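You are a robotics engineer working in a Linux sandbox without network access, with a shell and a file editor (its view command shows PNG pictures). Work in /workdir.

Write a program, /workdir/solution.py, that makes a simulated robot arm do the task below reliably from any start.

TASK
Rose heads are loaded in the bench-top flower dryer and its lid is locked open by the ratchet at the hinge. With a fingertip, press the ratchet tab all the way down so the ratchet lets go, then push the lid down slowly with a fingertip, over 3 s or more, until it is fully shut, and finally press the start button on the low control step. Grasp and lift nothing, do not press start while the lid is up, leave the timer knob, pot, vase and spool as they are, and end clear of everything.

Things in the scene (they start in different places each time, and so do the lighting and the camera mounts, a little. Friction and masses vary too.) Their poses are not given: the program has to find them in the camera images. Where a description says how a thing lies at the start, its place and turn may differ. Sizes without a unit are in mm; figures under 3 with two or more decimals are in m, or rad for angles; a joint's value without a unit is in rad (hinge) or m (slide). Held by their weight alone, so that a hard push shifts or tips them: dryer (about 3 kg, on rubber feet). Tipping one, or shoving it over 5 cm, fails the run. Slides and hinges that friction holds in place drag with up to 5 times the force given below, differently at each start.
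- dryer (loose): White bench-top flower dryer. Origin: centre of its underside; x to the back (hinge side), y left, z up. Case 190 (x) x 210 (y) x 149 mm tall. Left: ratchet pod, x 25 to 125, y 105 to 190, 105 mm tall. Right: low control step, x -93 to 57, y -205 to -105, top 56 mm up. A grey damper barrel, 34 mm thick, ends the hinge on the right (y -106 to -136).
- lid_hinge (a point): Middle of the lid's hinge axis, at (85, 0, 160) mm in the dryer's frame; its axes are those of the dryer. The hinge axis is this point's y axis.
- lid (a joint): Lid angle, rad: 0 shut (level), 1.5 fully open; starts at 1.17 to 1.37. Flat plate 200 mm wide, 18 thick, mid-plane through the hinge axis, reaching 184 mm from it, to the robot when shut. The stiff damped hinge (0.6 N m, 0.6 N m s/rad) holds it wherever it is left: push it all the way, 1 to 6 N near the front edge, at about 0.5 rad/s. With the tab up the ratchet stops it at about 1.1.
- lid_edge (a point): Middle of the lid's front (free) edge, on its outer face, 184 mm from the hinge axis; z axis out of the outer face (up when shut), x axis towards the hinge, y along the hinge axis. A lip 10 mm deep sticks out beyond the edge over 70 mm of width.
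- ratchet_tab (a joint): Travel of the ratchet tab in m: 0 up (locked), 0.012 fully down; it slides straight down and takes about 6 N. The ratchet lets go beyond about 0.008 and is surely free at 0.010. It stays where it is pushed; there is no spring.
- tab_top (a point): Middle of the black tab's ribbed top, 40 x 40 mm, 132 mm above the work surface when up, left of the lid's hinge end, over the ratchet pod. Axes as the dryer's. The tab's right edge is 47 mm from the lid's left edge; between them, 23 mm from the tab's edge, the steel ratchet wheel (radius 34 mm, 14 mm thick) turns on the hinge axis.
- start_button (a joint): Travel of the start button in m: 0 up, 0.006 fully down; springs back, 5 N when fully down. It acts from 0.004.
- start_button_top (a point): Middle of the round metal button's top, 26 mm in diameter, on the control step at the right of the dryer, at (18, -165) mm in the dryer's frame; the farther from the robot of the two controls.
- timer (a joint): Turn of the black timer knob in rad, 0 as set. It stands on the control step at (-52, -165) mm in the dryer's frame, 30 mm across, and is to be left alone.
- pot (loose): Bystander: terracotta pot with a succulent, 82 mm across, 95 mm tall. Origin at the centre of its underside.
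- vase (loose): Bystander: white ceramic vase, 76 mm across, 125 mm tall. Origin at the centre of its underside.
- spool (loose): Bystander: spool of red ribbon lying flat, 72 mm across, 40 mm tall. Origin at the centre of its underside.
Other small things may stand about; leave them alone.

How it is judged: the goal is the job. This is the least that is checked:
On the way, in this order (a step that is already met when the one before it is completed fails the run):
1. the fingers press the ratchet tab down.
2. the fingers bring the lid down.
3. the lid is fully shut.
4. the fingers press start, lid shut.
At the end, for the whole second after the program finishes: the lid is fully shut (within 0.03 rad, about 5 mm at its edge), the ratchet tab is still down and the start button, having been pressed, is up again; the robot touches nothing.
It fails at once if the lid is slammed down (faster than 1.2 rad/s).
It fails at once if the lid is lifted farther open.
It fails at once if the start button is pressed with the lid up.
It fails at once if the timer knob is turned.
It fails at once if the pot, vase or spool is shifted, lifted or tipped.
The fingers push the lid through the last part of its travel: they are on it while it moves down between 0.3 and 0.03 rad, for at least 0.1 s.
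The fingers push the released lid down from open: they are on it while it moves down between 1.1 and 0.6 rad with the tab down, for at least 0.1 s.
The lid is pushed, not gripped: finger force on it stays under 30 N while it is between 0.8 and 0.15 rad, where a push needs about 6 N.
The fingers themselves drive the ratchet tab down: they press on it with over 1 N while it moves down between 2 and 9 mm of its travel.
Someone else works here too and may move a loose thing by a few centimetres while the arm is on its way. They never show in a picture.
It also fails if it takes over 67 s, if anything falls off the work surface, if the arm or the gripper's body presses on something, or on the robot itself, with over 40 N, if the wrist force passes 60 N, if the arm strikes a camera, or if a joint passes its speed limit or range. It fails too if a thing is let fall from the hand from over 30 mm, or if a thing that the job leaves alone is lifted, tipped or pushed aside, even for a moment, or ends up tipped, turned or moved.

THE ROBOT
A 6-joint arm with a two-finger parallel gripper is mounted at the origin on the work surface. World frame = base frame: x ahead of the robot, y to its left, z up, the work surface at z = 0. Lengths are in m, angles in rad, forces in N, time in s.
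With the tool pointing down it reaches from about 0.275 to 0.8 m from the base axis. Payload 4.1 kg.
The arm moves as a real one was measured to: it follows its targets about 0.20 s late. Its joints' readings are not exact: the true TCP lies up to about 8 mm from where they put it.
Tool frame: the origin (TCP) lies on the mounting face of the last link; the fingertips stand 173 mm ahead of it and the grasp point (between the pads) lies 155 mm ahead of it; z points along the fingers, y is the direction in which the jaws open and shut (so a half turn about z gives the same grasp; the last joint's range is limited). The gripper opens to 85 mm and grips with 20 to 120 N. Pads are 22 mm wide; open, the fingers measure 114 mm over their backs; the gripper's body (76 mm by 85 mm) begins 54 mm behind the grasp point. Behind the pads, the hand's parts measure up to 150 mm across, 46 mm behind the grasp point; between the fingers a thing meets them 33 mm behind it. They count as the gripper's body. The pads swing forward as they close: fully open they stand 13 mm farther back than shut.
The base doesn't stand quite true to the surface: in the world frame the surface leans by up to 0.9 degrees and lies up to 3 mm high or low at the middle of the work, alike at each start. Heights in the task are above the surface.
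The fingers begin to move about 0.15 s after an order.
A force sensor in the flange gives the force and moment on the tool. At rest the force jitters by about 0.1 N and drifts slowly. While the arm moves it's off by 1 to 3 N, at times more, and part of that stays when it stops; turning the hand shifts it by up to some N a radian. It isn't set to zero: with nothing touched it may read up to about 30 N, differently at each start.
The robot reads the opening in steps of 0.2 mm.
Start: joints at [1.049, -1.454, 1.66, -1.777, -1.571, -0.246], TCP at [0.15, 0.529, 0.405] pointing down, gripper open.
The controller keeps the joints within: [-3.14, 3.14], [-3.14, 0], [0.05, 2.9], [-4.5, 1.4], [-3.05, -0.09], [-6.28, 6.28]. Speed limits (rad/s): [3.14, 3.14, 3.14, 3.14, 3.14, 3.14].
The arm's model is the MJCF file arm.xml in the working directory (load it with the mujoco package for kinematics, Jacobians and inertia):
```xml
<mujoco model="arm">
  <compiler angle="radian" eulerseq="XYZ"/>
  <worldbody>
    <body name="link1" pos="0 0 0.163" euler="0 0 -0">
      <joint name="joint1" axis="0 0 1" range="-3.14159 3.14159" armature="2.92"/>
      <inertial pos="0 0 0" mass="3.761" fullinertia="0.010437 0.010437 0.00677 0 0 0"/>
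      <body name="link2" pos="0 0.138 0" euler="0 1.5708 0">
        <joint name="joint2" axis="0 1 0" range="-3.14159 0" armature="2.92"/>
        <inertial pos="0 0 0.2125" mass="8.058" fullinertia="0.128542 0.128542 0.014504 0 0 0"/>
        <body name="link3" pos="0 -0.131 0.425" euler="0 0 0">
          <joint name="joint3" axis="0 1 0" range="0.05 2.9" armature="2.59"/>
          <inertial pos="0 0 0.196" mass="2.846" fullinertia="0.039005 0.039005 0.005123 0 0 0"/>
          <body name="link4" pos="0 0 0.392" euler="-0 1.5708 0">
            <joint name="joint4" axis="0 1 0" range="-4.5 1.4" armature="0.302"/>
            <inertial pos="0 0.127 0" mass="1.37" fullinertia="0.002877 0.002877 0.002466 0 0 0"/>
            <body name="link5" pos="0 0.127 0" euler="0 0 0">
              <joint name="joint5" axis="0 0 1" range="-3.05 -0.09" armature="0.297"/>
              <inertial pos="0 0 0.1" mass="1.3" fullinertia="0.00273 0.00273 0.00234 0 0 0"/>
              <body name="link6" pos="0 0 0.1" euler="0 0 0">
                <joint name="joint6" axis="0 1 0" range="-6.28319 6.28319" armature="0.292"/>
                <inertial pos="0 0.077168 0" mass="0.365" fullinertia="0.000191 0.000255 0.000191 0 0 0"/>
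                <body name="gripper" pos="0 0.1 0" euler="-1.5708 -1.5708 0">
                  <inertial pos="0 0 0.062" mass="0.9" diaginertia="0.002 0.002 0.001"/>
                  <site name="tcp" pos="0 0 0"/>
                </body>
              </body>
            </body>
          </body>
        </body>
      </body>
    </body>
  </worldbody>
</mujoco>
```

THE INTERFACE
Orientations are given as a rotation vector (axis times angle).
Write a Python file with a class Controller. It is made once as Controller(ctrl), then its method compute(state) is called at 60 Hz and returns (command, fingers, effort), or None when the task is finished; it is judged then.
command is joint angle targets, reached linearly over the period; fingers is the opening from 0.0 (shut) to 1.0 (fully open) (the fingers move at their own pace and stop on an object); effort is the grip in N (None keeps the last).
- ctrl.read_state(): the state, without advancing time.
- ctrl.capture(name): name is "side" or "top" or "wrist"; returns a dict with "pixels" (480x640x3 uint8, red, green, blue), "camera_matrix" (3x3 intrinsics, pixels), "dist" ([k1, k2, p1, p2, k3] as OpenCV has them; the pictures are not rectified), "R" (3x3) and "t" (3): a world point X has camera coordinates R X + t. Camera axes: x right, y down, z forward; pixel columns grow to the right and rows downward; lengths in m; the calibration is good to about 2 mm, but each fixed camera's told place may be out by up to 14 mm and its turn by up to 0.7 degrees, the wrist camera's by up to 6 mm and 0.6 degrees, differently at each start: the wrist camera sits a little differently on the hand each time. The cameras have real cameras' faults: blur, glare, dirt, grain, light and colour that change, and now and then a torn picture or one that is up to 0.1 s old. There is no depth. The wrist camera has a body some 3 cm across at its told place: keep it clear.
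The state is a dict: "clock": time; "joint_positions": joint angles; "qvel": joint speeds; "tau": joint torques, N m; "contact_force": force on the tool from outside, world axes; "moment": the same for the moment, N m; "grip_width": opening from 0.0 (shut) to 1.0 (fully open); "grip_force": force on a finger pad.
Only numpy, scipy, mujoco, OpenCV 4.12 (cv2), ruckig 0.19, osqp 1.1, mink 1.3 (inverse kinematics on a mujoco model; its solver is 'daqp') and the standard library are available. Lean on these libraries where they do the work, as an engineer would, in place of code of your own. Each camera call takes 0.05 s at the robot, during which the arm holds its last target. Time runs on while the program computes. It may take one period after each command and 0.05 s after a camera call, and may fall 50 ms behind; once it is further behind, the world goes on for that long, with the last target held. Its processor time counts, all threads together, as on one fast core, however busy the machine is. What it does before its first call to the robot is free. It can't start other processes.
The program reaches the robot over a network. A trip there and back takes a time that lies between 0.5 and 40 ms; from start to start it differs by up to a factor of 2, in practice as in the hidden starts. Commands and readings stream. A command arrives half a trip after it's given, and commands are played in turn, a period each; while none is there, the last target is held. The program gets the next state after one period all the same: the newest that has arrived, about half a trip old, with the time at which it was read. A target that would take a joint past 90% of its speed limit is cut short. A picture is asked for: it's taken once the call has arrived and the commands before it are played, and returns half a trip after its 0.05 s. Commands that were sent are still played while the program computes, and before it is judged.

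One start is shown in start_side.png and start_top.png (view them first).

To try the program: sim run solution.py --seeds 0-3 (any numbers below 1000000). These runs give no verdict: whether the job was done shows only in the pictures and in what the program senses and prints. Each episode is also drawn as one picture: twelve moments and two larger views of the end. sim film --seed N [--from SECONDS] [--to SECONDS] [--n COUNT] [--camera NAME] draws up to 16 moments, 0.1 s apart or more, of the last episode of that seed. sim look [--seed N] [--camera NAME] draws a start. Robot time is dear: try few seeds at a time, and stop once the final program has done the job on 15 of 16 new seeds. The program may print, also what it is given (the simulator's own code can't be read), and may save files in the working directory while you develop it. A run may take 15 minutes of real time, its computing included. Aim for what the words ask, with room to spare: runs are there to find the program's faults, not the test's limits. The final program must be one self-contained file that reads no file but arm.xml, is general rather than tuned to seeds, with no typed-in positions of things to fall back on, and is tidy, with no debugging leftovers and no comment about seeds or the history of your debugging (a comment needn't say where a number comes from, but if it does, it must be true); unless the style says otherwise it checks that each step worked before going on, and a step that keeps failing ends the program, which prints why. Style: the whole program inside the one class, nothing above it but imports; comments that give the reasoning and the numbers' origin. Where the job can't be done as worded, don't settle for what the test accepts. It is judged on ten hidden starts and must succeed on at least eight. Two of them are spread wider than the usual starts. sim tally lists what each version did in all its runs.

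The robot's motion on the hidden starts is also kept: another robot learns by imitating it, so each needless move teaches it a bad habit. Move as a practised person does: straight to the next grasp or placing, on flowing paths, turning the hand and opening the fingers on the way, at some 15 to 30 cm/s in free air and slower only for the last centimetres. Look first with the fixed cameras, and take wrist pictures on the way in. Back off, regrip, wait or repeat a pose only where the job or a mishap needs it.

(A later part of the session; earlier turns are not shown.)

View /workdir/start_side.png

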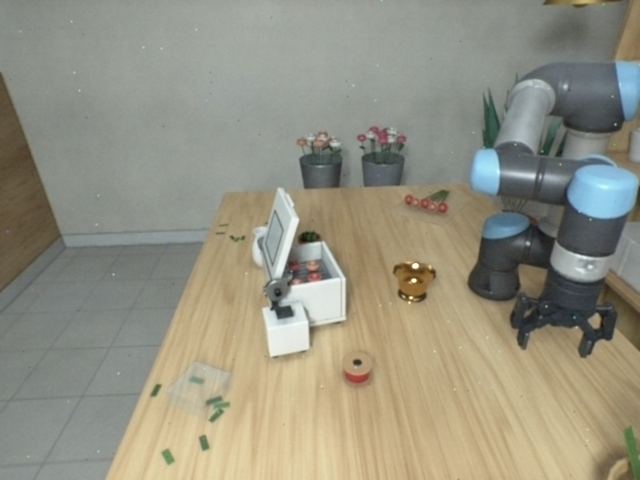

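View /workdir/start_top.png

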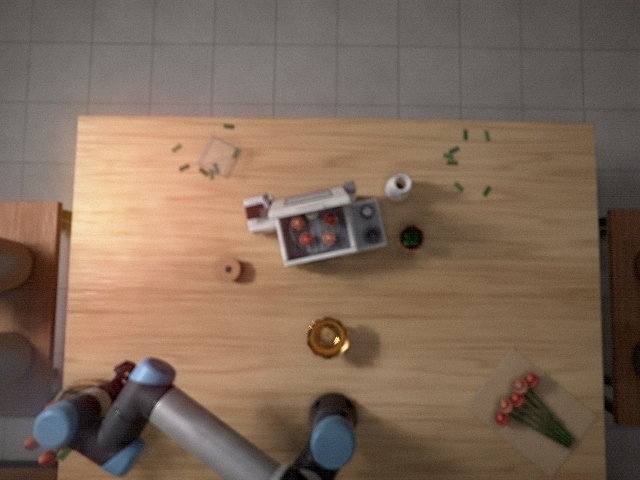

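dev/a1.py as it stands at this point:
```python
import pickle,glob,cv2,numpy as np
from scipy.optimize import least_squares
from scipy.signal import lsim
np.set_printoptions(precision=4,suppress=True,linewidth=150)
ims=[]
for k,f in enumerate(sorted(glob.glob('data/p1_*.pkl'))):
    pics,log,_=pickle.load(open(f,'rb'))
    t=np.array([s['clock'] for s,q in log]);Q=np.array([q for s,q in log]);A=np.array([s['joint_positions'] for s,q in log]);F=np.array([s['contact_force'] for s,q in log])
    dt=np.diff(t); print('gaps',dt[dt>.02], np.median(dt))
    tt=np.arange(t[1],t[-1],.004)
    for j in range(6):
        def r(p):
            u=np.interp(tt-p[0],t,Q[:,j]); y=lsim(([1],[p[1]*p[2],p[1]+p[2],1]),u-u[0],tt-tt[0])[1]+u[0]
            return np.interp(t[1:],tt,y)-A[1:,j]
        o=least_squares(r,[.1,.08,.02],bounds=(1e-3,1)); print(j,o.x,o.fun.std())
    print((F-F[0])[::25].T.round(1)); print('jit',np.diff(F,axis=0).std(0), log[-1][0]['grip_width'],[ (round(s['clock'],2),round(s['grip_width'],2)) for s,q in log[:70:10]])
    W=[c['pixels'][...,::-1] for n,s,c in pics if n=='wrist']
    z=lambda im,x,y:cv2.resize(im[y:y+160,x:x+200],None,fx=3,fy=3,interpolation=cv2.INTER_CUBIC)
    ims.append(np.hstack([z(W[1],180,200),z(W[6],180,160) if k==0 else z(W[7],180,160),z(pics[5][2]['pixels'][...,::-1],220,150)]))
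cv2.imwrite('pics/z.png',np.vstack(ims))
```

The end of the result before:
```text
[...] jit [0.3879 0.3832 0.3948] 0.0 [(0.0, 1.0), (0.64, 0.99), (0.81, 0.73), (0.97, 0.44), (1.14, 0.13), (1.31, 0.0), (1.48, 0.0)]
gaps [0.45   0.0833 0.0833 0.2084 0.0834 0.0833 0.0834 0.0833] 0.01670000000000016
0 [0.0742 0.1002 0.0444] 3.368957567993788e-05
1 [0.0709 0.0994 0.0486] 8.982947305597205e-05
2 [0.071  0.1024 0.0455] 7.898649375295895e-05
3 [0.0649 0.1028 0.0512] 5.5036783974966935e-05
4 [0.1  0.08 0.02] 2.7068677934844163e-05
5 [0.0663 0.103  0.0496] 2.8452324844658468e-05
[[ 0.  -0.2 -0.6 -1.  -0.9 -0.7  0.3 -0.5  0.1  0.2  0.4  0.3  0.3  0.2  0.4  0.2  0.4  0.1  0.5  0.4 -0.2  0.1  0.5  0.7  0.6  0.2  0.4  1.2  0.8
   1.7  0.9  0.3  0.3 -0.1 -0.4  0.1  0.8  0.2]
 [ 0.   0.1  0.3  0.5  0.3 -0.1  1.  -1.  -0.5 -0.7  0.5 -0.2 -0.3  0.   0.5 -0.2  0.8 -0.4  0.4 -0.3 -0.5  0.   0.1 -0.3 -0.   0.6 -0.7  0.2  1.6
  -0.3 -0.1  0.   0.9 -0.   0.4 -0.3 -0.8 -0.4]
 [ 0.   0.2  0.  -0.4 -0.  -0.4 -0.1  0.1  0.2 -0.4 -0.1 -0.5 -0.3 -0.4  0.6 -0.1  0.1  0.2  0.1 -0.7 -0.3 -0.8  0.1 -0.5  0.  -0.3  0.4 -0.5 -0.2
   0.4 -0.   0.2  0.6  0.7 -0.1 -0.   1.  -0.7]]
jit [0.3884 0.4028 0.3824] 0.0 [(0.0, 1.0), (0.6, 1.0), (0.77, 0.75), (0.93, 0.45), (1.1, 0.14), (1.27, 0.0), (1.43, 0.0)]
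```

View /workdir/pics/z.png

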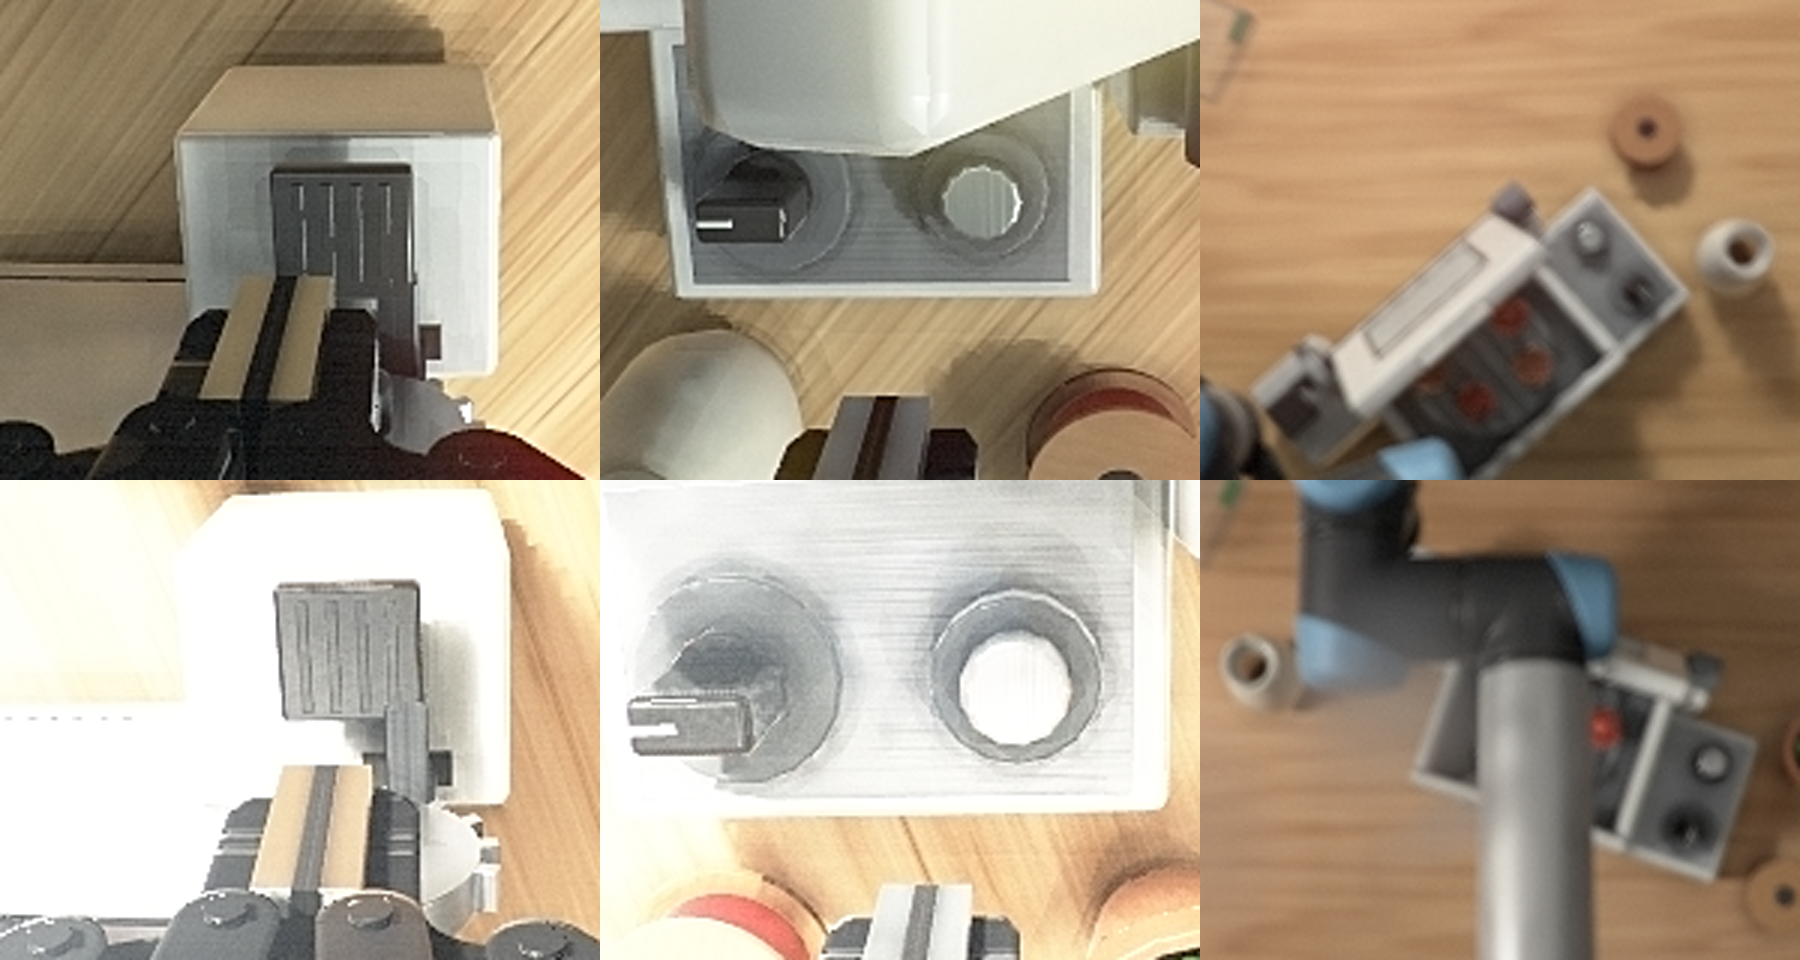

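```bash
cd /workdir; cat > dev/clear.py <<'E'
import numpy as np,mujoco,itertools
from scipy.spatial.transform import Rotation as Ro
m=mujoco.MjModel.from_xml_path('/workdir/arm.xml');d=mujoco.MjData(m)
def fk(q):
    d.qpos[:]=q; mujoco.mj_kinematics(m,d); mujoco.mj_comPos(m,d); R=d.site_xmat[0].reshape(3,3).copy(); return d.site_xpos[0]+.173*R[:,2],R
def ik(p,R):
    q=np.array([0,-1.45,1.66,-1.78,-1.57,-1.3])
    for _ in range(40):
        a,A=fk(q); J=np.zeros((6,6)); mujoco.mj_jac(m,d,J[:3],J[3:],a,m.nbody-1); e=np.r_[p-a,Ro.from_matrix(R@A.T).as_rotvec()]
        s=np.linalg.solve(J.T@J+1e-5*np.eye(6),J.T@e); q=q+s*min(1,.3/abs(s).max()); q[2]=max(q[2],.05)
        if abs(e).max()<1e-5: break
    return q,abs(e).max()
# approximate link capsules
CAP=[(3,(0,0,0),(0,0,.392),.04),(4,(0,-.02,0),(0,.12,0),.045),(5,(0,0,-.02),(0,0,.11),.045),(5,(0,-.02,.1),(0,.09,.1),.045),(7,(0,0,0),(0,0,.065),.043),(7,(.076,.015,.031),(.076,.015,.031),.022)]
def boxd(P,c,h): return np.linalg.norm(np.maximum(abs(P-c)-h,0),axis=-1)
def clear(q,x,y,a,lid):
    fk(q); Rd=Ro.from_rotvec([0,0,a]).as_matrix(); out=[]
    for b,p,r,rad in CAP:
        P=(np.linspace(p,r,20)@d.xmat[b].reshape(3,3).T+d.xpos[b]-[x,y,0])@Rd
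        L=(P-[.085,0,.16])@Ro.from_rotvec([0,lid,0]).as_matrix()
        out.append(min(boxd(L,[-.092,0,0],[.092,.1,.009]).min(),boxd(L,[-.189,0,0],[.005,.035,.009]).min(),boxd(P,[0,0,.075],[.095,.105,.075]).min())-rad)
    return np.array(out)
D=np.array([[0,1,0],[1,0,0],[0,0,-1.]])
if __name__=='__main__':
  for name,p,lid,tilts in [('tab',(75,167,120),1.37,[(0,0),(-.15,0),(0,.15),(-.15,.15),(-.2,.2),(-.1,.25)]),('lid',(90,30,330),1.37,[(0,0),(0,.15),(0,.25),(0,.35)]),('btn',(18,-165,60),0,[(0,0),(.15,0),(.2,0)])]:
    for t in tilts:
        C=[];E=[]
        for x,y,a in itertools.product((.4,.5,.58,.63),(-.17,0,.17),np.arange(-.9,.91,.15)):
            Rd=Ro.from_rotvec([0,0,a]).as_matrix()
            q,e=ik(np.array([x,y,0])+Rd@p/1e3,Rd@Ro.from_rotvec([*t,0]).as_matrix()@D)
            C.append(clear(q,x,y,a,lid)); E.append((x,q[2],e))
        E=np.array(E);print(name,t,(np.min(C,0)*1e3).round(),'elbow',[E[E[:,0]==x,1].min().round(2) for x in (.5,.58,.63)],E[:,1].max().round(2),E[:,2].max().round(4))
E
python dev/clear.py
```

```text
tab (0, 0) [  1.  -4.   9.  23.  24. 122.] elbow [np.float64(1.34), np.float64(1.02), np.float64(0.75)] 2.4 0.0
tab (-0.15, 0) [  3.  -0.  24.  50.  40. 142.] elbow [np.float64(1.17), np.float64(0.79), np.float64(0.4)] 2.5 0.0
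tab (0, 0.15) [ 11.   7.  11.  31.  25. 125.] elbow [np.float64(1.25), np.float64(0.9), np.float64(0.59)] 2.35 0.0
tab (-0.15, 0.15) [-40.  -8. -14.  47.  22. 125.] elbow [np.float64(1.08), np.float64(0.66), np.float64(0.05)] 2.44 0.1654
tab (-0.2, 0.2) [-40. -30. -14. -30. -14.  34.] elbow [np.float64(0.99), np.float64(0.49), np.float64(0.05)] 2.45 1.0705
tab (-0.1, 0.25) [-22.  10.   2.  43.  24. 128.] elbow [np.float64(1.06), np.float64(0.63), np.float64(0.05)] 2.37 0.3648
lid (0, 0) [217. 208. 206. 120.  50. 117.] elbow [np.float64(1.21), np.float64(0.92), np.float64(0.66)] 1.69 0.0
lid (0, 0.15) [199. 214. 212. 126.  56. 122.] elbow [np.float64(1.03), np.float64(0.66), np.float64(0.19)] 1.64 0.0
lid (0, 0.25) [112. 154. 147.  67.  -1.  62.] elbow [np.float64(0.89), np.float64(0.42), np.float64(0.05)] 2.05 2.6972
lid (0, 0.35) [ 91. 168. 136.  54.  -5.  50.] elbow [np.float64(0.75), np.float64(0.05), np.float64(0.1)] 2.32 2.1844
btn (0, 0) [124. 119. 119.  53.  20.  11.] elbow [np.float64(1.49), np.float64(1.2), np.float64(0.98)] 2.58 0.0
btn (0.15, 0) [136. 130. 130.  72.  35.  22.] elbow [np.float64(1.32), np.float64(1.0), np.float64(0.73)] 2.66 0.0
btn (0.2, 0) [140. 135. 134.  78.  40.  27.] elbow [np.float64(1.27), np.float64(0.92), np.float64(0.63)] 2.69 0.0
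```

```bash
cd /workdir; cat > dev/clear2.py <<'E'
from clear import *
T=sorted(itertools.product(np.arange(0,-.51,-.1),np.arange(-.2,.51,.1)),key=lambda t:np.hypot(*t))
for x,y,a in itertools.product((.42,.52,.58,.63),(-.15,0,.15),(-.9,-.7,-.45,-.2,.1)):
    Rd=Ro.from_rotvec([0,0,a]).as_matrix(); res=[]
    for t in T:
        q,e=ik(np.array([x,y,0])+Rd@[.075,.167,.12],Rd@Ro.from_rotvec([*t,0]).as_matrix()@D)
        if e<1e-4 and q[2]>.45: res.append((min(clear(q,x,y,a,1.37).min(),.022),-np.hypot(*t),t,q[2]))
    b=max(res); print(x,y,a,round(res[0][0]*1e3),'->',round(b[0]*1e3),np.round(b[2],2),round(b[3],2))
E
cd dev; python clear2.py
```

```text
0.42 -0.15 -0.9 -4 -> 22 [-0.1  0.2] 1.47
0.42 -0.15 -0.7 0 -> 22 [-0.2  0.2] 1.47
0.42 -0.15 -0.45 14 -> 22 [ 0.  -0.2] 1.99
0.42 -0.15 -0.2 22 -> 22 [0. 0.] 1.92
0.42 -0.15 0.1 22 -> 22 [0. 0.] 2.05
0.42 0 -0.9 -4 -> 22 [-0.1  0.2] 1.52
0.42 0 -0.7 -4 -> 22 [-0.1  0.2] 1.53
0.42 0 -0.45 -2 -> 22 [-0.2  0.2] 1.53
0.42 0 -0.2 7 -> 22 [ 0.  -0.2] 2.02
0.42 0 0.1 22 -> 22 [0. 0.] 1.97
0.42 0.15 -0.9 2 -> 22 [-0.2  0.1] 1.39
0.42 0.15 -0.7 -2 -> 22 [-0.1  0.2] 1.43
0.42 0.15 -0.45 -4 -> 22 [-0.1  0.2] 1.43
0.42 0.15 -0.2 -4 -> 22 [-0.1  0.2] 1.47
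0.42 0.15 0.1 4 -> 22 [ 0.  -0.2] 1.94
0.52 -0.15 -0.9 -4 -> 22 [-0.1  0.2] 1.09
0.52 -0.15 -0.7 -2 -> 22 [-0.2  0.2] 1.09
0.52 -0.15 -0.45 10 -> 22 [ 0.  -0.2] 1.7
0.52 -0.15 -0.2 22 -> 22 [0. 0.] 1.63
0.52 -0.15 0.1 22 -> 22 [0. 0.] 1.77
0.52 0 -0.9 -3 -> 22 [-0.1  0.2] 1.14
0.52 0 -0.7 -4 -> 22 [-0.1  0.2] 1.16
0.52 0 -0.45 -3 -> 22 [-0.2  0.2] 1.16
0.52 0 -0.2 7 -> 22 [ 0.  -0.2] 1.75
0.52 0 0.1 22 -> 22 [0. 0.] 1.7
0.52 0.15 -0.9 1 -> 22 [-0.2  0.1] 0.99
0.52 0.15 -0.7 -2 -> 22 [-0.1  0.2] 1.04
0.52 0.15 -0.45 -4 -> 22 [-0.1  0.2] 1.07
0.52 0.15 -0.2 -3 -> 22 [-0.2  0.2] 1.06
0.52 0.15 0.1 9 -> 22 [ 0.  -0.2] 1.7
0.58 -0.15 -0.9 -4 -> 22 [-0.1  0.2] 0.78
0.58 -0.15 -0.7 -3 -> 22 [0.  0.3] 0.82
0.58 -0.15 -0.45 8 -> 22 [ 0.  -0.2] 1.51
0.58 -0.15 -0.2 22 -> 22 [0. 0.] 1.43
0.58 -0.15 0.1 22 -> 22 [0. 0.] 1.59
0.58 0 -0.9 -3 -> 22 [-0.1  0.2] 0.85
0.58 0 -0.7 -4 -> 22 [-0.1  0.2] 0.88
0.58 0 -0.45 -3 -> 22 [-0.2  0.2] 0.88
0.58 0 -0.2 8 -> 22 [ 0.  -0.2] 1.57
0.58 0 0.1 22 -> 22 [0. 0.] 1.52
0.58 0.15 -0.9 1 -> 22 [-0.2  0.1] 0.65
0.58 0.15 -0.7 -3 -> 22 [-0.1  0.2] 0.73
0.58 0.15 -0.45 -4 -> 22 [-0.1  0.2] 0.77
0.58 0.15 -0.2 -3 -> 22 [0.  0.3] 0.81
0.58 0.15 0.1 11 -> 22 [ 0.  -0.2] 1.53
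0.63 -0.15 -0.9 -4 -> 12 [-0.1  0.1] 0.59
0.63 -0.15 -0.7 -3 -> 15 [-0.2  0.1] 0.6
0.63 -0.15 -0.45 7 -> 22 [ 0.  -0.2] 1.33
0.63 -0.15 -0.2 22 -> 22 [0. 0.] 1.24
0.63 -0.15 0.1 22 -> 22 [0. 0.] 1.42
0.63 0 -0.9 -3 -> 17 [0.  0.3] 0.54
0.63 0 -0.7 -4 -> 16 [0.  0.2] 0.7
0.63 0 -0.45 -3 -> 18 [-0.1  0.2] 0.68
0.63 0 -0.2 8 -> 22 [ 0.  -0.2] 1.4
0.63 0 0.1 22 -> 22 [0. 0.] 1.34
0.63 0.15 -0.9 1 -> 21 [0.  0.3] 0.46
0.63 0.15 -0.7 -3 -> 14 [0.  0.2] 0.55
0.63 0.15 -0.45 -4 -> 12 [-0.1  0.1] 0.58
0.63 0.15 -0.2 -2 -> 17 [-0.3  0.1] 0.49
0.63 0.15 0.1 13 -> 22 [ 0.  -0.2] 1.37
```

```bash
cd /workdir; cat > dev/vis.py <<'E'
import itertools, cv2, numpy as np
from scipy.spatial.transform import Rotation
class V:
    HINGE=np.array([.085,0,.16])
    D=dict(tx=75.,bz=66.,zb=8.,rim=10.,pan=6.,tabt=6.,bez=19.,bezz=59.,wx0=-60.,wx1=55.,wy=60.,lidb=85.,podw=0.,casew=0.,stepw=0.,tabw=0.,lidw=0.,br=13.,casez=149.,lidf=-99.,rimf=10.)
    def __init__(s): s.maps={}; s.build(s.D)
    def build(s,D):
        g=type('o',(),D); P=[];T=[];L=[];B=[];N=[]
        def line(a,b,step,lid,name):
            a,b=np.array(a,float),np.array(b,float); n=s.cnt.setdefault(len(P),max(1,int(np.linalg.norm(b-a)/step)))
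            for f in (np.arange(n)+.5)/n: P.append(a+f*(b-a));T.append((b-a)/np.linalg.norm(b-a));L.append(lid);N.append(name)
        if not hasattr(s,'cnt'): s.cnt={}
        def box(lo,hi,step,lid,name):
            B.append((lo,hi,lid))
            if step:
                for a,b in itertools.combinations(itertools.product(*zip(lo,hi)),2):
                    if np.count_nonzero(np.subtract(a,b))==1: line(a,b,step,lid,name)
        def rect(x0,x1,y0,y1,z,step,lid,name):
            c=[(x0,y0,z),(x1,y0,z),(x1,y1,z),(x0,y1,z)]
            for i in range(4): line(c[i-1],c[i],step,lid,name)
        def circ(x,y,z,r,name):
            for a in np.arange(16)*np.pi/8: P.append((x+r*np.cos(a),y+r*np.sin(a),z));T.append((-np.sin(a),np.cos(a),0));L.append(0);N.append(name)
        w=g.casew; box((-95-w,-105-w,g.zb),(95+w,105+w,g.casez),12,0,'case')
        w=g.podw; box((25-w,105,g.zb),(125+w,190+w,105),9,0,'pod')
        w=g.stepw; box((-93-w,-205-w,g.zb),(57+w,-105,56),9,0,'step')
        w=g.tabw+20; box((g.tx-w,167-w,132-g.tabt),(g.tx+w,167+w,132),0,0,'tab'); rect(g.tx-w,g.tx+w,167-w,167+w,132,4,0,'tab')
        w=g.lidw; box((g.lidf,-100-w,151),(g.lidb,100+w,169),12,1,'lid')
        box((-109,-35,153),(-99,35,167),0,1,''); box((51,108,126),(119,126,194),0,0,''); box((68,-136,143),(102,-105,177),0,0,''); box((-67,-180,56),(-37,-150,85),0,0,'')
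        rect(-95+g.rimf,95-g.rim,-105+g.rim,105-g.rim,g.casez,12,0,'rim')
        rect(-93+g.pan,57-g.pan,-205+g.pan,-108,56.5,12,0,'pan')
        rect(g.wx0,g.wx1,-g.wy,g.wy,169.5,12,1,'win')
        circ(18,-165,g.bz,g.br,'btn'); circ(18,-165,g.bezz,g.bez,'bez')
        s.P=np.array(P)/1e3;s.T=np.array(T);s.L=np.array(L,bool);s.N=np.array(N)
        s.B=[(np.array(a)/1e3,np.array(b)/1e3,l) for a,b,l in B]
    def place(s,pose):
        Rl=Rotation.from_rotvec([0,pose[4],0]).as_matrix(); Rd=Rotation.from_rotvec([0,0,pose[3]]).as_matrix()
        P=s.P.copy();T=s.T.copy(); P[s.L]=(P[s.L]-s.HINGE)@Rl.T+s.HINGE; T[s.L]=T[s.L]@Rl.T
        return P@Rd.T+pose[:3],T@Rd.T,Rd,Rl
    def pix(s,v,X):
        h=X@v['M'].T+v['m']; return h[...,:2]/np.maximum(h[...,2:],1e-3)
    def outline(s,v,pose):
        X,T,Rd,Rl=s.place(pose); uv=s.pix(v,X); t=s.pix(v,X+1e-3*T)-uv; ln=np.linalg.norm(t,axis=1); n=t[:,::-1]*[1,-1]/(ln[:,None]+1e-9)
        P=(X-pose[:3])@Rd; E=(v['eye']-pose[:3])@Rd; ok=np.ones(len(P),bool)
        fr=[(P,E),((P-s.HINGE)@Rl+s.HINGE,(E-s.HINGE)@Rl+s.HINGE)]
        for lo,hi,l in s.B:
            p,e=fr[l]; d=1/(e-p+1e-12); a=(lo+5e-4-p)*d; b=(hi-5e-4-p)*d
            ok&=np.maximum(np.minimum(a,b).max(1),0)>np.minimum(np.maximum(a,b).min(1),1)
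        i=np.clip(uv,0,[639,479]).astype(int); ok&=v['free'][i[:,1],i[:,0]]>0
        ok&=ln*np.linalg.norm(X-v['eye'],axis=1)>.4e-3*v['K'][0,0]
        return ok,X,uv,n
    def view(s,name,c):
        K=c['camera_matrix']
        if name not in s.maps: s.maps[name]=cv2.initUndistortRectifyMap(K,np.array(c['dist']),None,K,(640,480),cv2.CV_16SC2)
        rgb=cv2.remap(c['pixels'],*s.maps[name],cv2.INTER_LINEAR,borderMode=cv2.BORDER_REPLICATE)
        im=cv2.transform(cv2.LUT(rgb,np.log(np.arange(256,dtype=np.float32)+25)),np.float32([[1/3,1/3,1/3],[1.2,0,-1.2]]))
        im=cv2.GaussianBlur(im,(0,0),1.0)
        gx=cv2.Sobel(im,-1,1,0,scale=1/8);gy=cv2.Sobel(im,-1,0,1,scale=1/8)
        tot=lambda a:a[...,0]+a[...,1]
        xx,yy,xy=tot(gx*gx),tot(gy*gy),tot(gx*gy); den=xx+yy+.03**2
        free=np.zeros((480,640),np.uint8); free[6:-6,6:-6]=1
        if name=='wrist': cv2.fillPoly(free,[np.array([(245,280),(315,280),(335,330),(380,330),(560,430),(560,480),(-30,480),(-30,400),(180,330),(225,330)])],0)
        F=cv2.merge([(xx-yy)/den*free,2*xy/den*free])
        return dict(name=name,rgb=rgb,K=K,M=K@c['R'],m=K@c['t'],eye=-c['R'].T@c['t'],F=F,J=cv2.merge([xx,2*xy,yy]),free=free)
    def scan(s,v,bases,rx,ry,step,npts=150):
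        sh=np.array([(x,y,0) for x in np.arange(-rx,rx+1e-6,step) for y in np.arange(-ry,ry+1e-6,step)])
        px=step*v['K'][0,0]/np.linalg.norm(v['eye']-bases[0][:3]-[0,0,.13])
        F=cv2.GaussianBlur(v['F'],(0,0),.4*px); dh=np.float32(sh@v['M'].T); best=(-1,None); al=[]
        for b in bases:
            ok,X,uv,n=s.outline(v,b); i=np.flatnonzero(ok)
            if len(i)<20: continue
            i=i[np.linspace(0,len(i)-1,min(npts,len(i))).astype(int)]
            h=np.float32(X[i]@v['M'].T+v['m']); w=dh[:,2:]+h[:,2]
            f=cv2.remap(F,(dh[:,:1]+h[:,0])/w,(dh[:,1:2]+h[:,1])/w,cv2.INTER_NEAREST)
            sc=f.reshape(len(sh),-1)@np.float32(np.c_[n[i,0]**2-n[i,1]**2,2*n[i,0]*n[i,1]]).ravel()/len(i)
            k=sc.argmax(); al.append((sc[k],b+np.r_[sh[k],0,0]))
        s.al=al
        return max(al,key=lambda a:a[0]) if al else (0,bases[0])
    def match(s,v,uv,n,sig):
        d=np.arange(-2.5*sig-1,2.5*sig+1.01,.5); q=np.float32(uv[:,None]+n[:,None]*d[:,None])
        J=cv2.remap(v['J'],q,None,cv2.INTER_LINEAR)
        a=np.einsum('ijk,ik->ij',J,np.c_[n[:,0]**2,n[:,0]*n[:,1],n[:,1]**2]); tr=J[...,0]+J[...,2]
        e=np.maximum(2*a-tr,0); pk=np.zeros_like(e,bool); pk[:,1:-1]=(e[:,1:-1]>e[:,:-2])&(e[:,1:-1]>=e[:,2:])
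        st=e/(tr+.03**2)*pk
        k=(st*e**.15*np.exp(-.5*(d/sig)**2)).argmax(1)
        return d[k],st[np.arange(len(k)),k]
    def fit(s,v,pose,prior,sd,sigs=(4,3,2,2,1.5)):
        pose=pose.copy(); ok=s.outline(v,pose)[0]
        for sig in sigs:
            ok,X,uv,n=s.outline(v,pose); uv,n=uv[ok],n[ok]
            if ok.sum()<10: return pose,0,np.ones(5)
            A=np.stack([((s.pix(v,s.place(pose+e)[0][ok])-uv)*n).sum(1)/1e-4 for e in np.eye(5)*1e-4],1)
            d,st=s.match(v,uv,n,sig); dx=np.zeros(5)
            for _ in range(3):
                w=st/(1+((d-A@dx)/(.6*sig))**2)/3**2; H=A.T*w@A+np.diag(sd**-2.)
                dx=np.linalg.solve(H,A.T@(w*d)+(prior-pose)/sd**2)
            pose+=dx
        return pose,np.mean(st*(abs(d-A@dx)<1.6)),np.sqrt(np.diag(np.linalg.inv(H)))
    def draw(s,v,pose,z=2):
        ok,X,uv,n=s.outline(v,pose); im=cv2.resize(v['rgb'][...,::-1],None,fx=z,fy=z,interpolation=cv2.INTER_CUBIC)
        for p in uv[ok]: cv2.circle(im,tuple(np.round((p+.5)*z-.5).astype(int).tolist()),1,(255,0,255),-1)
        return im
    def survey(s,top,side):
        sc,p=s.scan(top,[np.array([.52,0,0,a,1.27]) for a in np.arange(-1.2,1.21,.06)],.24,.34,.009,90)
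        sec=max(a[0] for a in s.al if abs(a[1][3]-p[3])>.25); out=[]
        for v in (top,side):
            sc2,b=s.scan(v,[np.r_[p[:4],l] for l in np.arange(1.12,1.43,.025)],.04,.04,.004)
            p,q,sd=s.fit(v,b,b,np.array([.02,.02,1e-4,.05,.1])); out.append((p,q,sd))
        return sc,sec,out
E
cat > dev/t1.py <<'E'
import sys;sys.path.insert(0,'dev')
from vis import *;import glob,pickle,time
np.set_printoptions(precision=3,suppress=True,linewidth=170)
s=V();ims=[]
for f in sorted(glob.glob('data/p0_*')):
    d=pickle.load(open(f,'rb'));t=time.time();a,b=s.view('top',d['top'][0]),s.view('side',d['side'][0]);sc,sec,o=s.survey(a,b)
    print(round(sc,2),round(sec,2),o[0][0],round(o[0][1],2),o[1][0],round(o[1][1],2),o[0][2][4].round(3),o[1][2][4].round(3),round(time.time()-t,2))
    ims.append(s.draw(b,o[1][0])[320:780,360:920])
cv2.imwrite('pics/z.png',np.vstack([np.hstack(ims[i:i+3]) for i in (0,3)]))
ims=[];fits=[]
for f in sorted(glob.glob('data/p1_*')):
    pics,_,_=pickle.load(open(f,'rb'));_,_,o=s.survey(s.view('top',pics[0][2]),s.view('side',pics[1][2]));p0=(o[0][0]+o[1][0])/2;print(p0)
    for k,c in enumerate([c for n,st,c in pics if n=='wrist']):
        t=time.time();v=s.view('wrist',c);t1=time.time();sc,b=s.scan(v,[p0+[0,0,0,a,0] for a in (0,-.04,.04,-.08,.08)],.048,.048,.004)
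        t2=time.time();p,q,sd=s.fit(v,b,b,np.array([.02,.02,.005,.03,.02]));print(k,round(sc,2),p,round(q,2),sd*1e3,s.outline(v,p)[0].sum(),np.diff([t,t1,t2,time.time()]))
        if k in(1,4,6): ims.append(s.draw(v,p)[0:760,300:900])
        if q>.3: fits.append((f,v,p))
cv2.imwrite('pics/z2.png',np.vstack([np.hstack(ims[i:i+3]) for i in (0,3)]))
E
python dev/t1.py
```

View /workdir/pics/z.png

View /workdir/pics/z2.png

```text
0.62 0.26 [ 0.476 -0.021  0.     0.065  1.295] 0.63 [ 0.482 -0.001 -0.     0.074  1.286] 0.57 0.011 0.013 0.77
0.61 0.22 [ 0.575 -0.009  0.    -0.348  1.27 ] 0.67 [ 0.563  0.007 -0.    -0.309  1.249] 0.51 0.01 0.013 0.76
0.57 0.19 [ 0.452  0.086 -0.     0.705  1.192] 0.61 [ 0.458  0.074 -0.     0.693  1.222] 0.47 0.012 0.023 0.68
0.56 0.21 [0.441 0.042 0.    0.338 1.301] 0.61 [0.44  0.046 0.    0.334 1.3  ] 0.49 0.012 0.015 0.69
0.53 0.26 [ 0.556 -0.128  0.    -0.468  1.188] 0.65 [ 0.558 -0.121  0.    -0.465  1.145] 0.59 0.011 0.013 0.72
0.61 0.22 [ 0.548  0.117 -0.    -0.179  1.351] 0.6 [ 0.56   0.117 -0.    -0.141  1.324] 0.57 0.01 0.009 0.72
0.61 0.22 [ 0.556 -0.002 -0.     0.07   1.26 ] 0.63 [ 0.559  0.004 -0.     0.088  1.274] 0.53 0.011 0.015 0.67
0.62 0.21 [ 0.499 -0.058 -0.    -0.124  1.28 ] 0.67 [ 0.506 -0.056  0.    -0.111  1.284] 0.7 0.01 0.013 0.79
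[ 0.455  0.08  -0.     0.699  1.206]
0 0.44 [ 0.467  0.062 -0.     0.704  1.206] 0.83 [ 3.315  2.057  4.408 15.853 20.   ] 33 [0.019 0.024 0.033]
1 0.42 [ 0.469  0.065 -0.001  0.724  1.206] 0.65 [ 1.361  1.309  3.164  8.438 20.   ] 77 [0.024 0.023 0.032]
2 0.38 [0.467 0.064 0.001 0.714 1.206] 0.83 [ 1.345  1.332  2.511  8.239 20.   ] 52 [0.021 0.032 0.034]
3 0.52 [0.466 0.066 0.002 0.698 1.206] 0.66 [ 1.207  1.408  2.739  8.69  20.   ] 125 [0.023 0.032 0.037]
4 0.54 [0.465 0.065 0.    0.708 1.197] 0.6 [0.562 0.528 1.556 4.875 6.92 ] 231 [0.095 0.047 0.049]
5 0.57 [ 0.465  0.06  -0.003  0.713  1.22 ] 0.65 [0.67  0.775 1.984 5.736 7.299] 169 [0.168 0.037 0.039]
6 0.38 [ 0.465  0.061 -0.     0.711  1.205] 0.67 [0.697 0.84  1.3   6.452 4.005] 103 [0.13  0.043 0.037]
7 0.22 [ 0.448  0.071 -0.001  0.758  1.205] 0.2 [ 1.46   1.28   2.033  7.537 18.511] 145 [0.143 0.044 0.038]
[ 0.569 -0.001 -0.    -0.328  1.259]
0 0.39 [ 0.57  -0.014  0.001 -0.325  1.259] 0.74 [ 2.451  2.558  4.314 15.153 20.   ] 36 [0.028 0.027 0.033]
1 0.29 [ 0.573 -0.013 -0.003 -0.328  1.259] 0.49 [ 2.126  2.238  3.523 15.597 20.   ] 105 [0.021 0.029 0.026]
2 0.29 [ 0.572 -0.012 -0.004 -0.332  1.259] 0.39 [ 1.605  1.453  3.222 10.335 20.   ] 72 [0.036 0.028 0.034]
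3 0.34 [ 0.574 -0.011  0.003 -0.326  1.259] 0.43 [ 1.65   1.432  3.486 10.78  19.998] 139 [0.128 0.037 0.039]
4 0.32 [ 0.572 -0.011  0.003 -0.335  1.258] 0.38 [0.551 0.68  2.094 5.527 6.1  ] 234 [0.1   0.041 0.042]
5 0.33 [ 0.572 -0.016  0.    -0.333  1.263] 0.36 [1.222 1.391 3.903 9.495 6.405] 168 [0.143 0.036 0.035]
6 0.34 [ 0.573 -0.013  0.004 -0.332  1.263] 0.43 [1.12  0.568 1.394 7.031 5.018] 154 [0.134 0.039 0.037]
7 0.19 [ 0.575 -0.014  0.004 -0.344  1.26 ] 0.29 [ 1.136  0.557  1.794  6.9   18.485] 156 [0.142 0.038 0.033]
```

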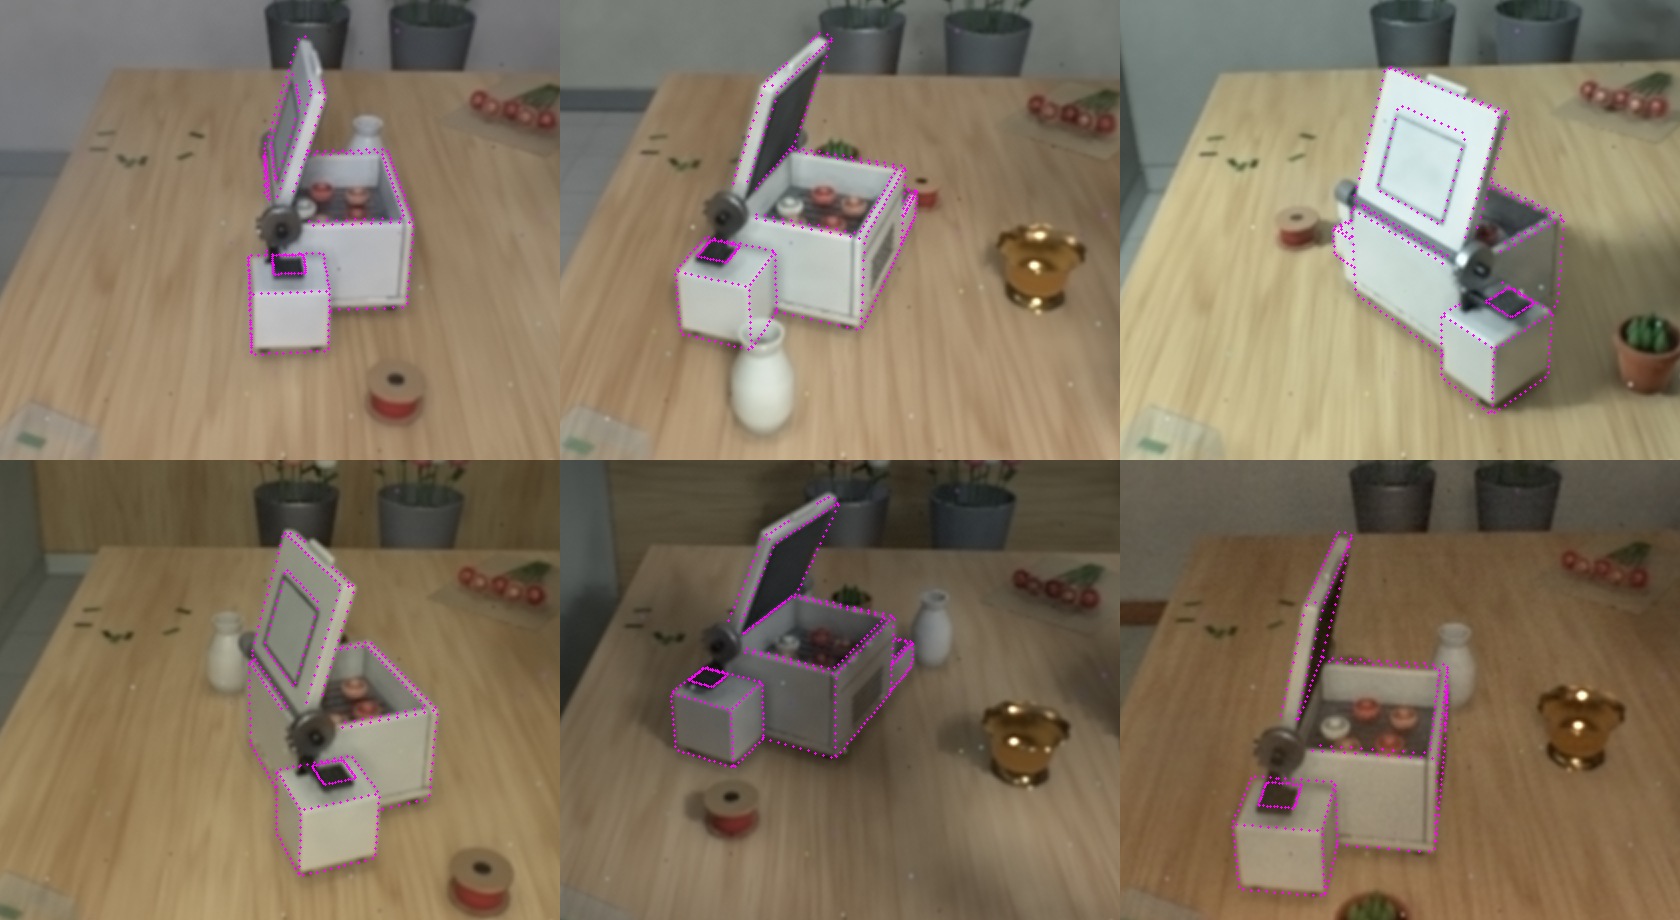

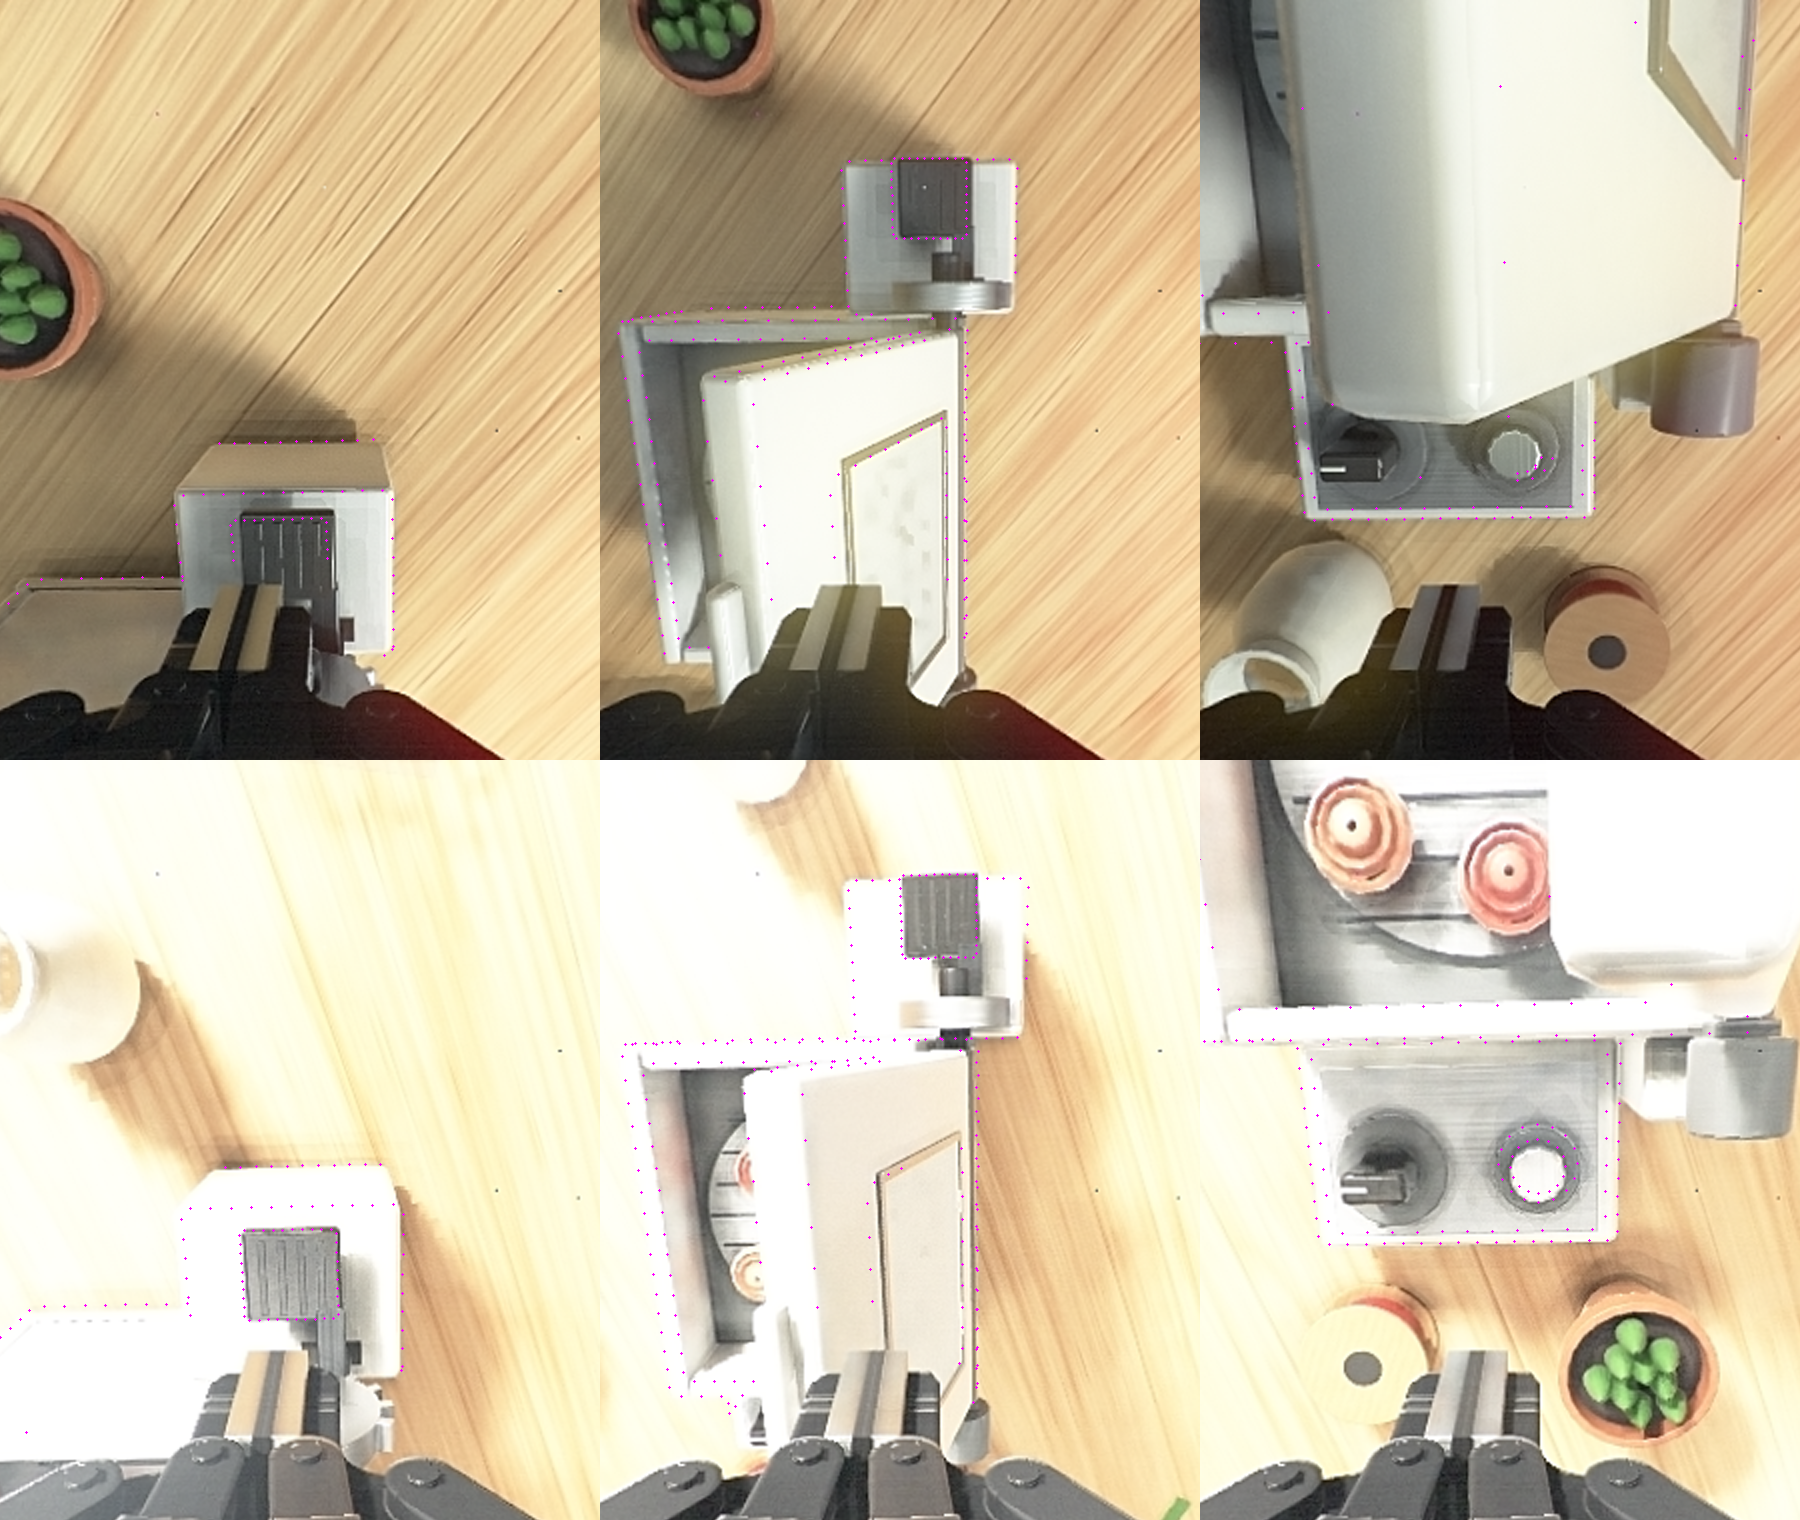

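```bash
cd /workdir; cat > dev/bundle.py <<'E'
import sys;sys.path.insert(0,'dev')
from vis import *;import glob,pickle,time
np.set_printoptions(precision=3,suppress=True,linewidth=170)
s=V();D=dict(s.D,tx=77.,wx0=-50.,wx1=57.,bez=20.);s.build(D);fits=[]
for f in sorted(glob.glob('data/p1_*')):
    pics,_,_=pickle.load(open(f,'rb'));_,_,o=s.survey(s.view('top',pics[0][2]),s.view('side',pics[1][2]));p0=(o[0][0]+o[1][0])/2
    for k,c in enumerate([c for n,st,c in pics if n=='wrist']):
        v=s.view('wrist',c);sc,b=s.scan(v,[p0+[0,0,0,a,0] for a in (0,-.04,.04)],.048,.048,.004)
        p,q,sd=s.fit(v,b,b,np.array([.02,.02,.005,.03,.02]))
        if q>.25: fits.append([v,p])
keys=['tx','bz','zb','rim','rimf','pan','bez','bezz','wx0','wx1','wy','lidb','podw','casew','stepw','lidw','tabw','br']
for it in range(6):
    rows=[];rhs=[];K=len(keys)
    for i,fv in enumerate(fits):
        v,p=fv; s.build(D); p=fv[1]=s.fit(v,p,p,np.array([.02,.02,.003,.03,.02]),(2,2))[0]
        ok,X,uv,n=s.outline(v,p);uv,n=uv[ok],n[ok];d,st=s.match(v,uv,n,3 if it<2 else 2);w=np.sqrt(st/(1+(d/1.5)**2))
        A=np.zeros((len(d),K+5*len(fits)))
        A[:,K+5*i:K+5*i+5]=np.stack([((s.pix(v,s.place(p+e)[0][ok])-uv)*n).sum(1)/.1 for e in np.eye(5)*1e-4],1)
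        for j,k in enumerate(keys):
            s.build(dict(D,**{k:D[k]+.1}));A[:,j]=((s.pix(v,s.place(p)[0][ok])-uv)*n).sum(1)/.1
        rows.append(A*w[:,None]);rhs.append(d*w)
    A=np.vstack(rows);H=A.T@A+np.eye(A.shape[1])*.2;x=np.linalg.solve(H,A.T@np.concatenate(rhs))
    for j,k in enumerate(keys): D[k]+=x[j]
    for i,fv in enumerate(fits): fv[1]=fv[1]+x[K+5*i:K+5*i+5]/1e3
    print({k:round(float(D[k]),1) for k in keys})
print(np.sqrt(np.diag(np.linalg.inv(H)))[:K]);print(np.array([p for v,p in fits]))
E
python dev/bundle.py
```

```text
{'tx': 78.0, 'bz': 71.3, 'zb': 12.0, 'rim': 10.9, 'rimf': 10.2, 'pan': 5.7, 'bez': 20.0, 'bezz': 56.7, 'wx0': -50.6, 'wx1': 57.9, 'wy': 59.2, 'lidb': 83.9, 'podw': -0.2, 'casew': -0.2, 'stepw': -0.3, 'lidw': -0.1, 'tabw': 0.1, 'br': 12.7}
{'tx': 78.4, 'bz': 75.0, 'zb': 13.5, 'rim': 11.3, 'rimf': 10.2, 'pan': 5.5, 'bez': 20.0, 'bezz': 55.3, 'wx0': -50.9, 'wx1': 58.7, 'wy': 59.0, 'lidb': 83.6, 'podw': -0.3, 'casew': -0.2, 'stepw': -0.4, 'lidw': -0.1, 'tabw': 0.1, 'br': 12.6}
{'tx': 78.5, 'bz': 76.4, 'zb': 14.3, 'rim': 11.6, 'rimf': 10.4, 'pan': 5.3, 'bez': 20.0, 'bezz': 55.3, 'wx0': -51.2, 'wx1': 58.5, 'wy': 59.0, 'lidb': 84.2, 'podw': -0.4, 'casew': -0.3, 'stepw': -0.4, 'lidw': 0.0, 'tabw': 0.1, 'br': 12.7}
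{'tx': 78.5, 'bz': 77.3, 'zb': 14.7, 'rim': 11.7, 'rimf': 10.4, 'pan': 5.2, 'bez': 20.0, 'bezz': 55.3, 'wx0': -51.2, 'wx1': 58.6, 'wy': 59.2, 'lidb': 84.4, 'podw': -0.4, 'casew': -0.3, 'stepw': -0.4, 'lidw': 0.3, 'tabw': 0.1, 'br': 12.6}
{'tx': 78.4, 'bz': 77.8, 'zb': 15.2, 'rim': 11.9, 'rimf': 10.4, 'pan': 5.0, 'bez': 20.0, 'bezz': 55.3, 'wx0': -51.3, 'wx1': 58.6, 'wy': 59.2, 'lidb': 84.4, 'podw': -0.4, 'casew': -0.4, 'stepw': -0.4, 'lidw': 0.5, 'tabw': 0.0, 'br': 12.6}
{'tx': 78.4, 'bz': 77.9, 'zb': 15.5, 'rim': 11.9, 'rimf': 10.4, 'pan': 4.9, 'bez': 20.0, 'bezz': 55.3, 'wx0': -51.4, 'wx1': 58.5, 'wy': 59.2, 'lidb': 84.3, 'podw': -0.4, 'casew': -0.4, 'stepw': -0.3, 'lidw': 0.6, 'tabw': 0.0, 'br': 12.6}
[0.15  0.885 0.487 0.161 0.194 0.207 2.236 2.236 0.587 0.853 0.413 0.789 0.118 0.105 0.137 0.19  0.081 0.137]
[[ 0.465  0.063 -0.004  0.7    1.206]
 [ 0.464  0.065  0.     0.703  1.206]
 [ 0.464  0.065  0.001  0.7    1.206]
 [ 0.465  0.067  0.002  0.71   1.206]
 [ 0.464  0.065  0.     0.708  1.197]
 [ 0.465  0.06  -0.002  0.716  1.21 ]
 [ 0.465  0.063  0.003  0.707  1.205]
 [ 0.571 -0.01   0.002 -0.329  1.263]
 [ 0.573 -0.01   0.004 -0.323  1.263]
 [ 0.573 -0.011  0.002 -0.32   1.263]
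 [ 0.572 -0.01   0.003 -0.324  1.263]
 [ 0.572 -0.011  0.003 -0.325  1.263]
 [ 0.571 -0.013  0.006 -0.322  1.265]
 [ 0.573 -0.014  0.004 -0.333  1.264]
 [ 0.574 -0.014  0.005 -0.34   1.255]]
```

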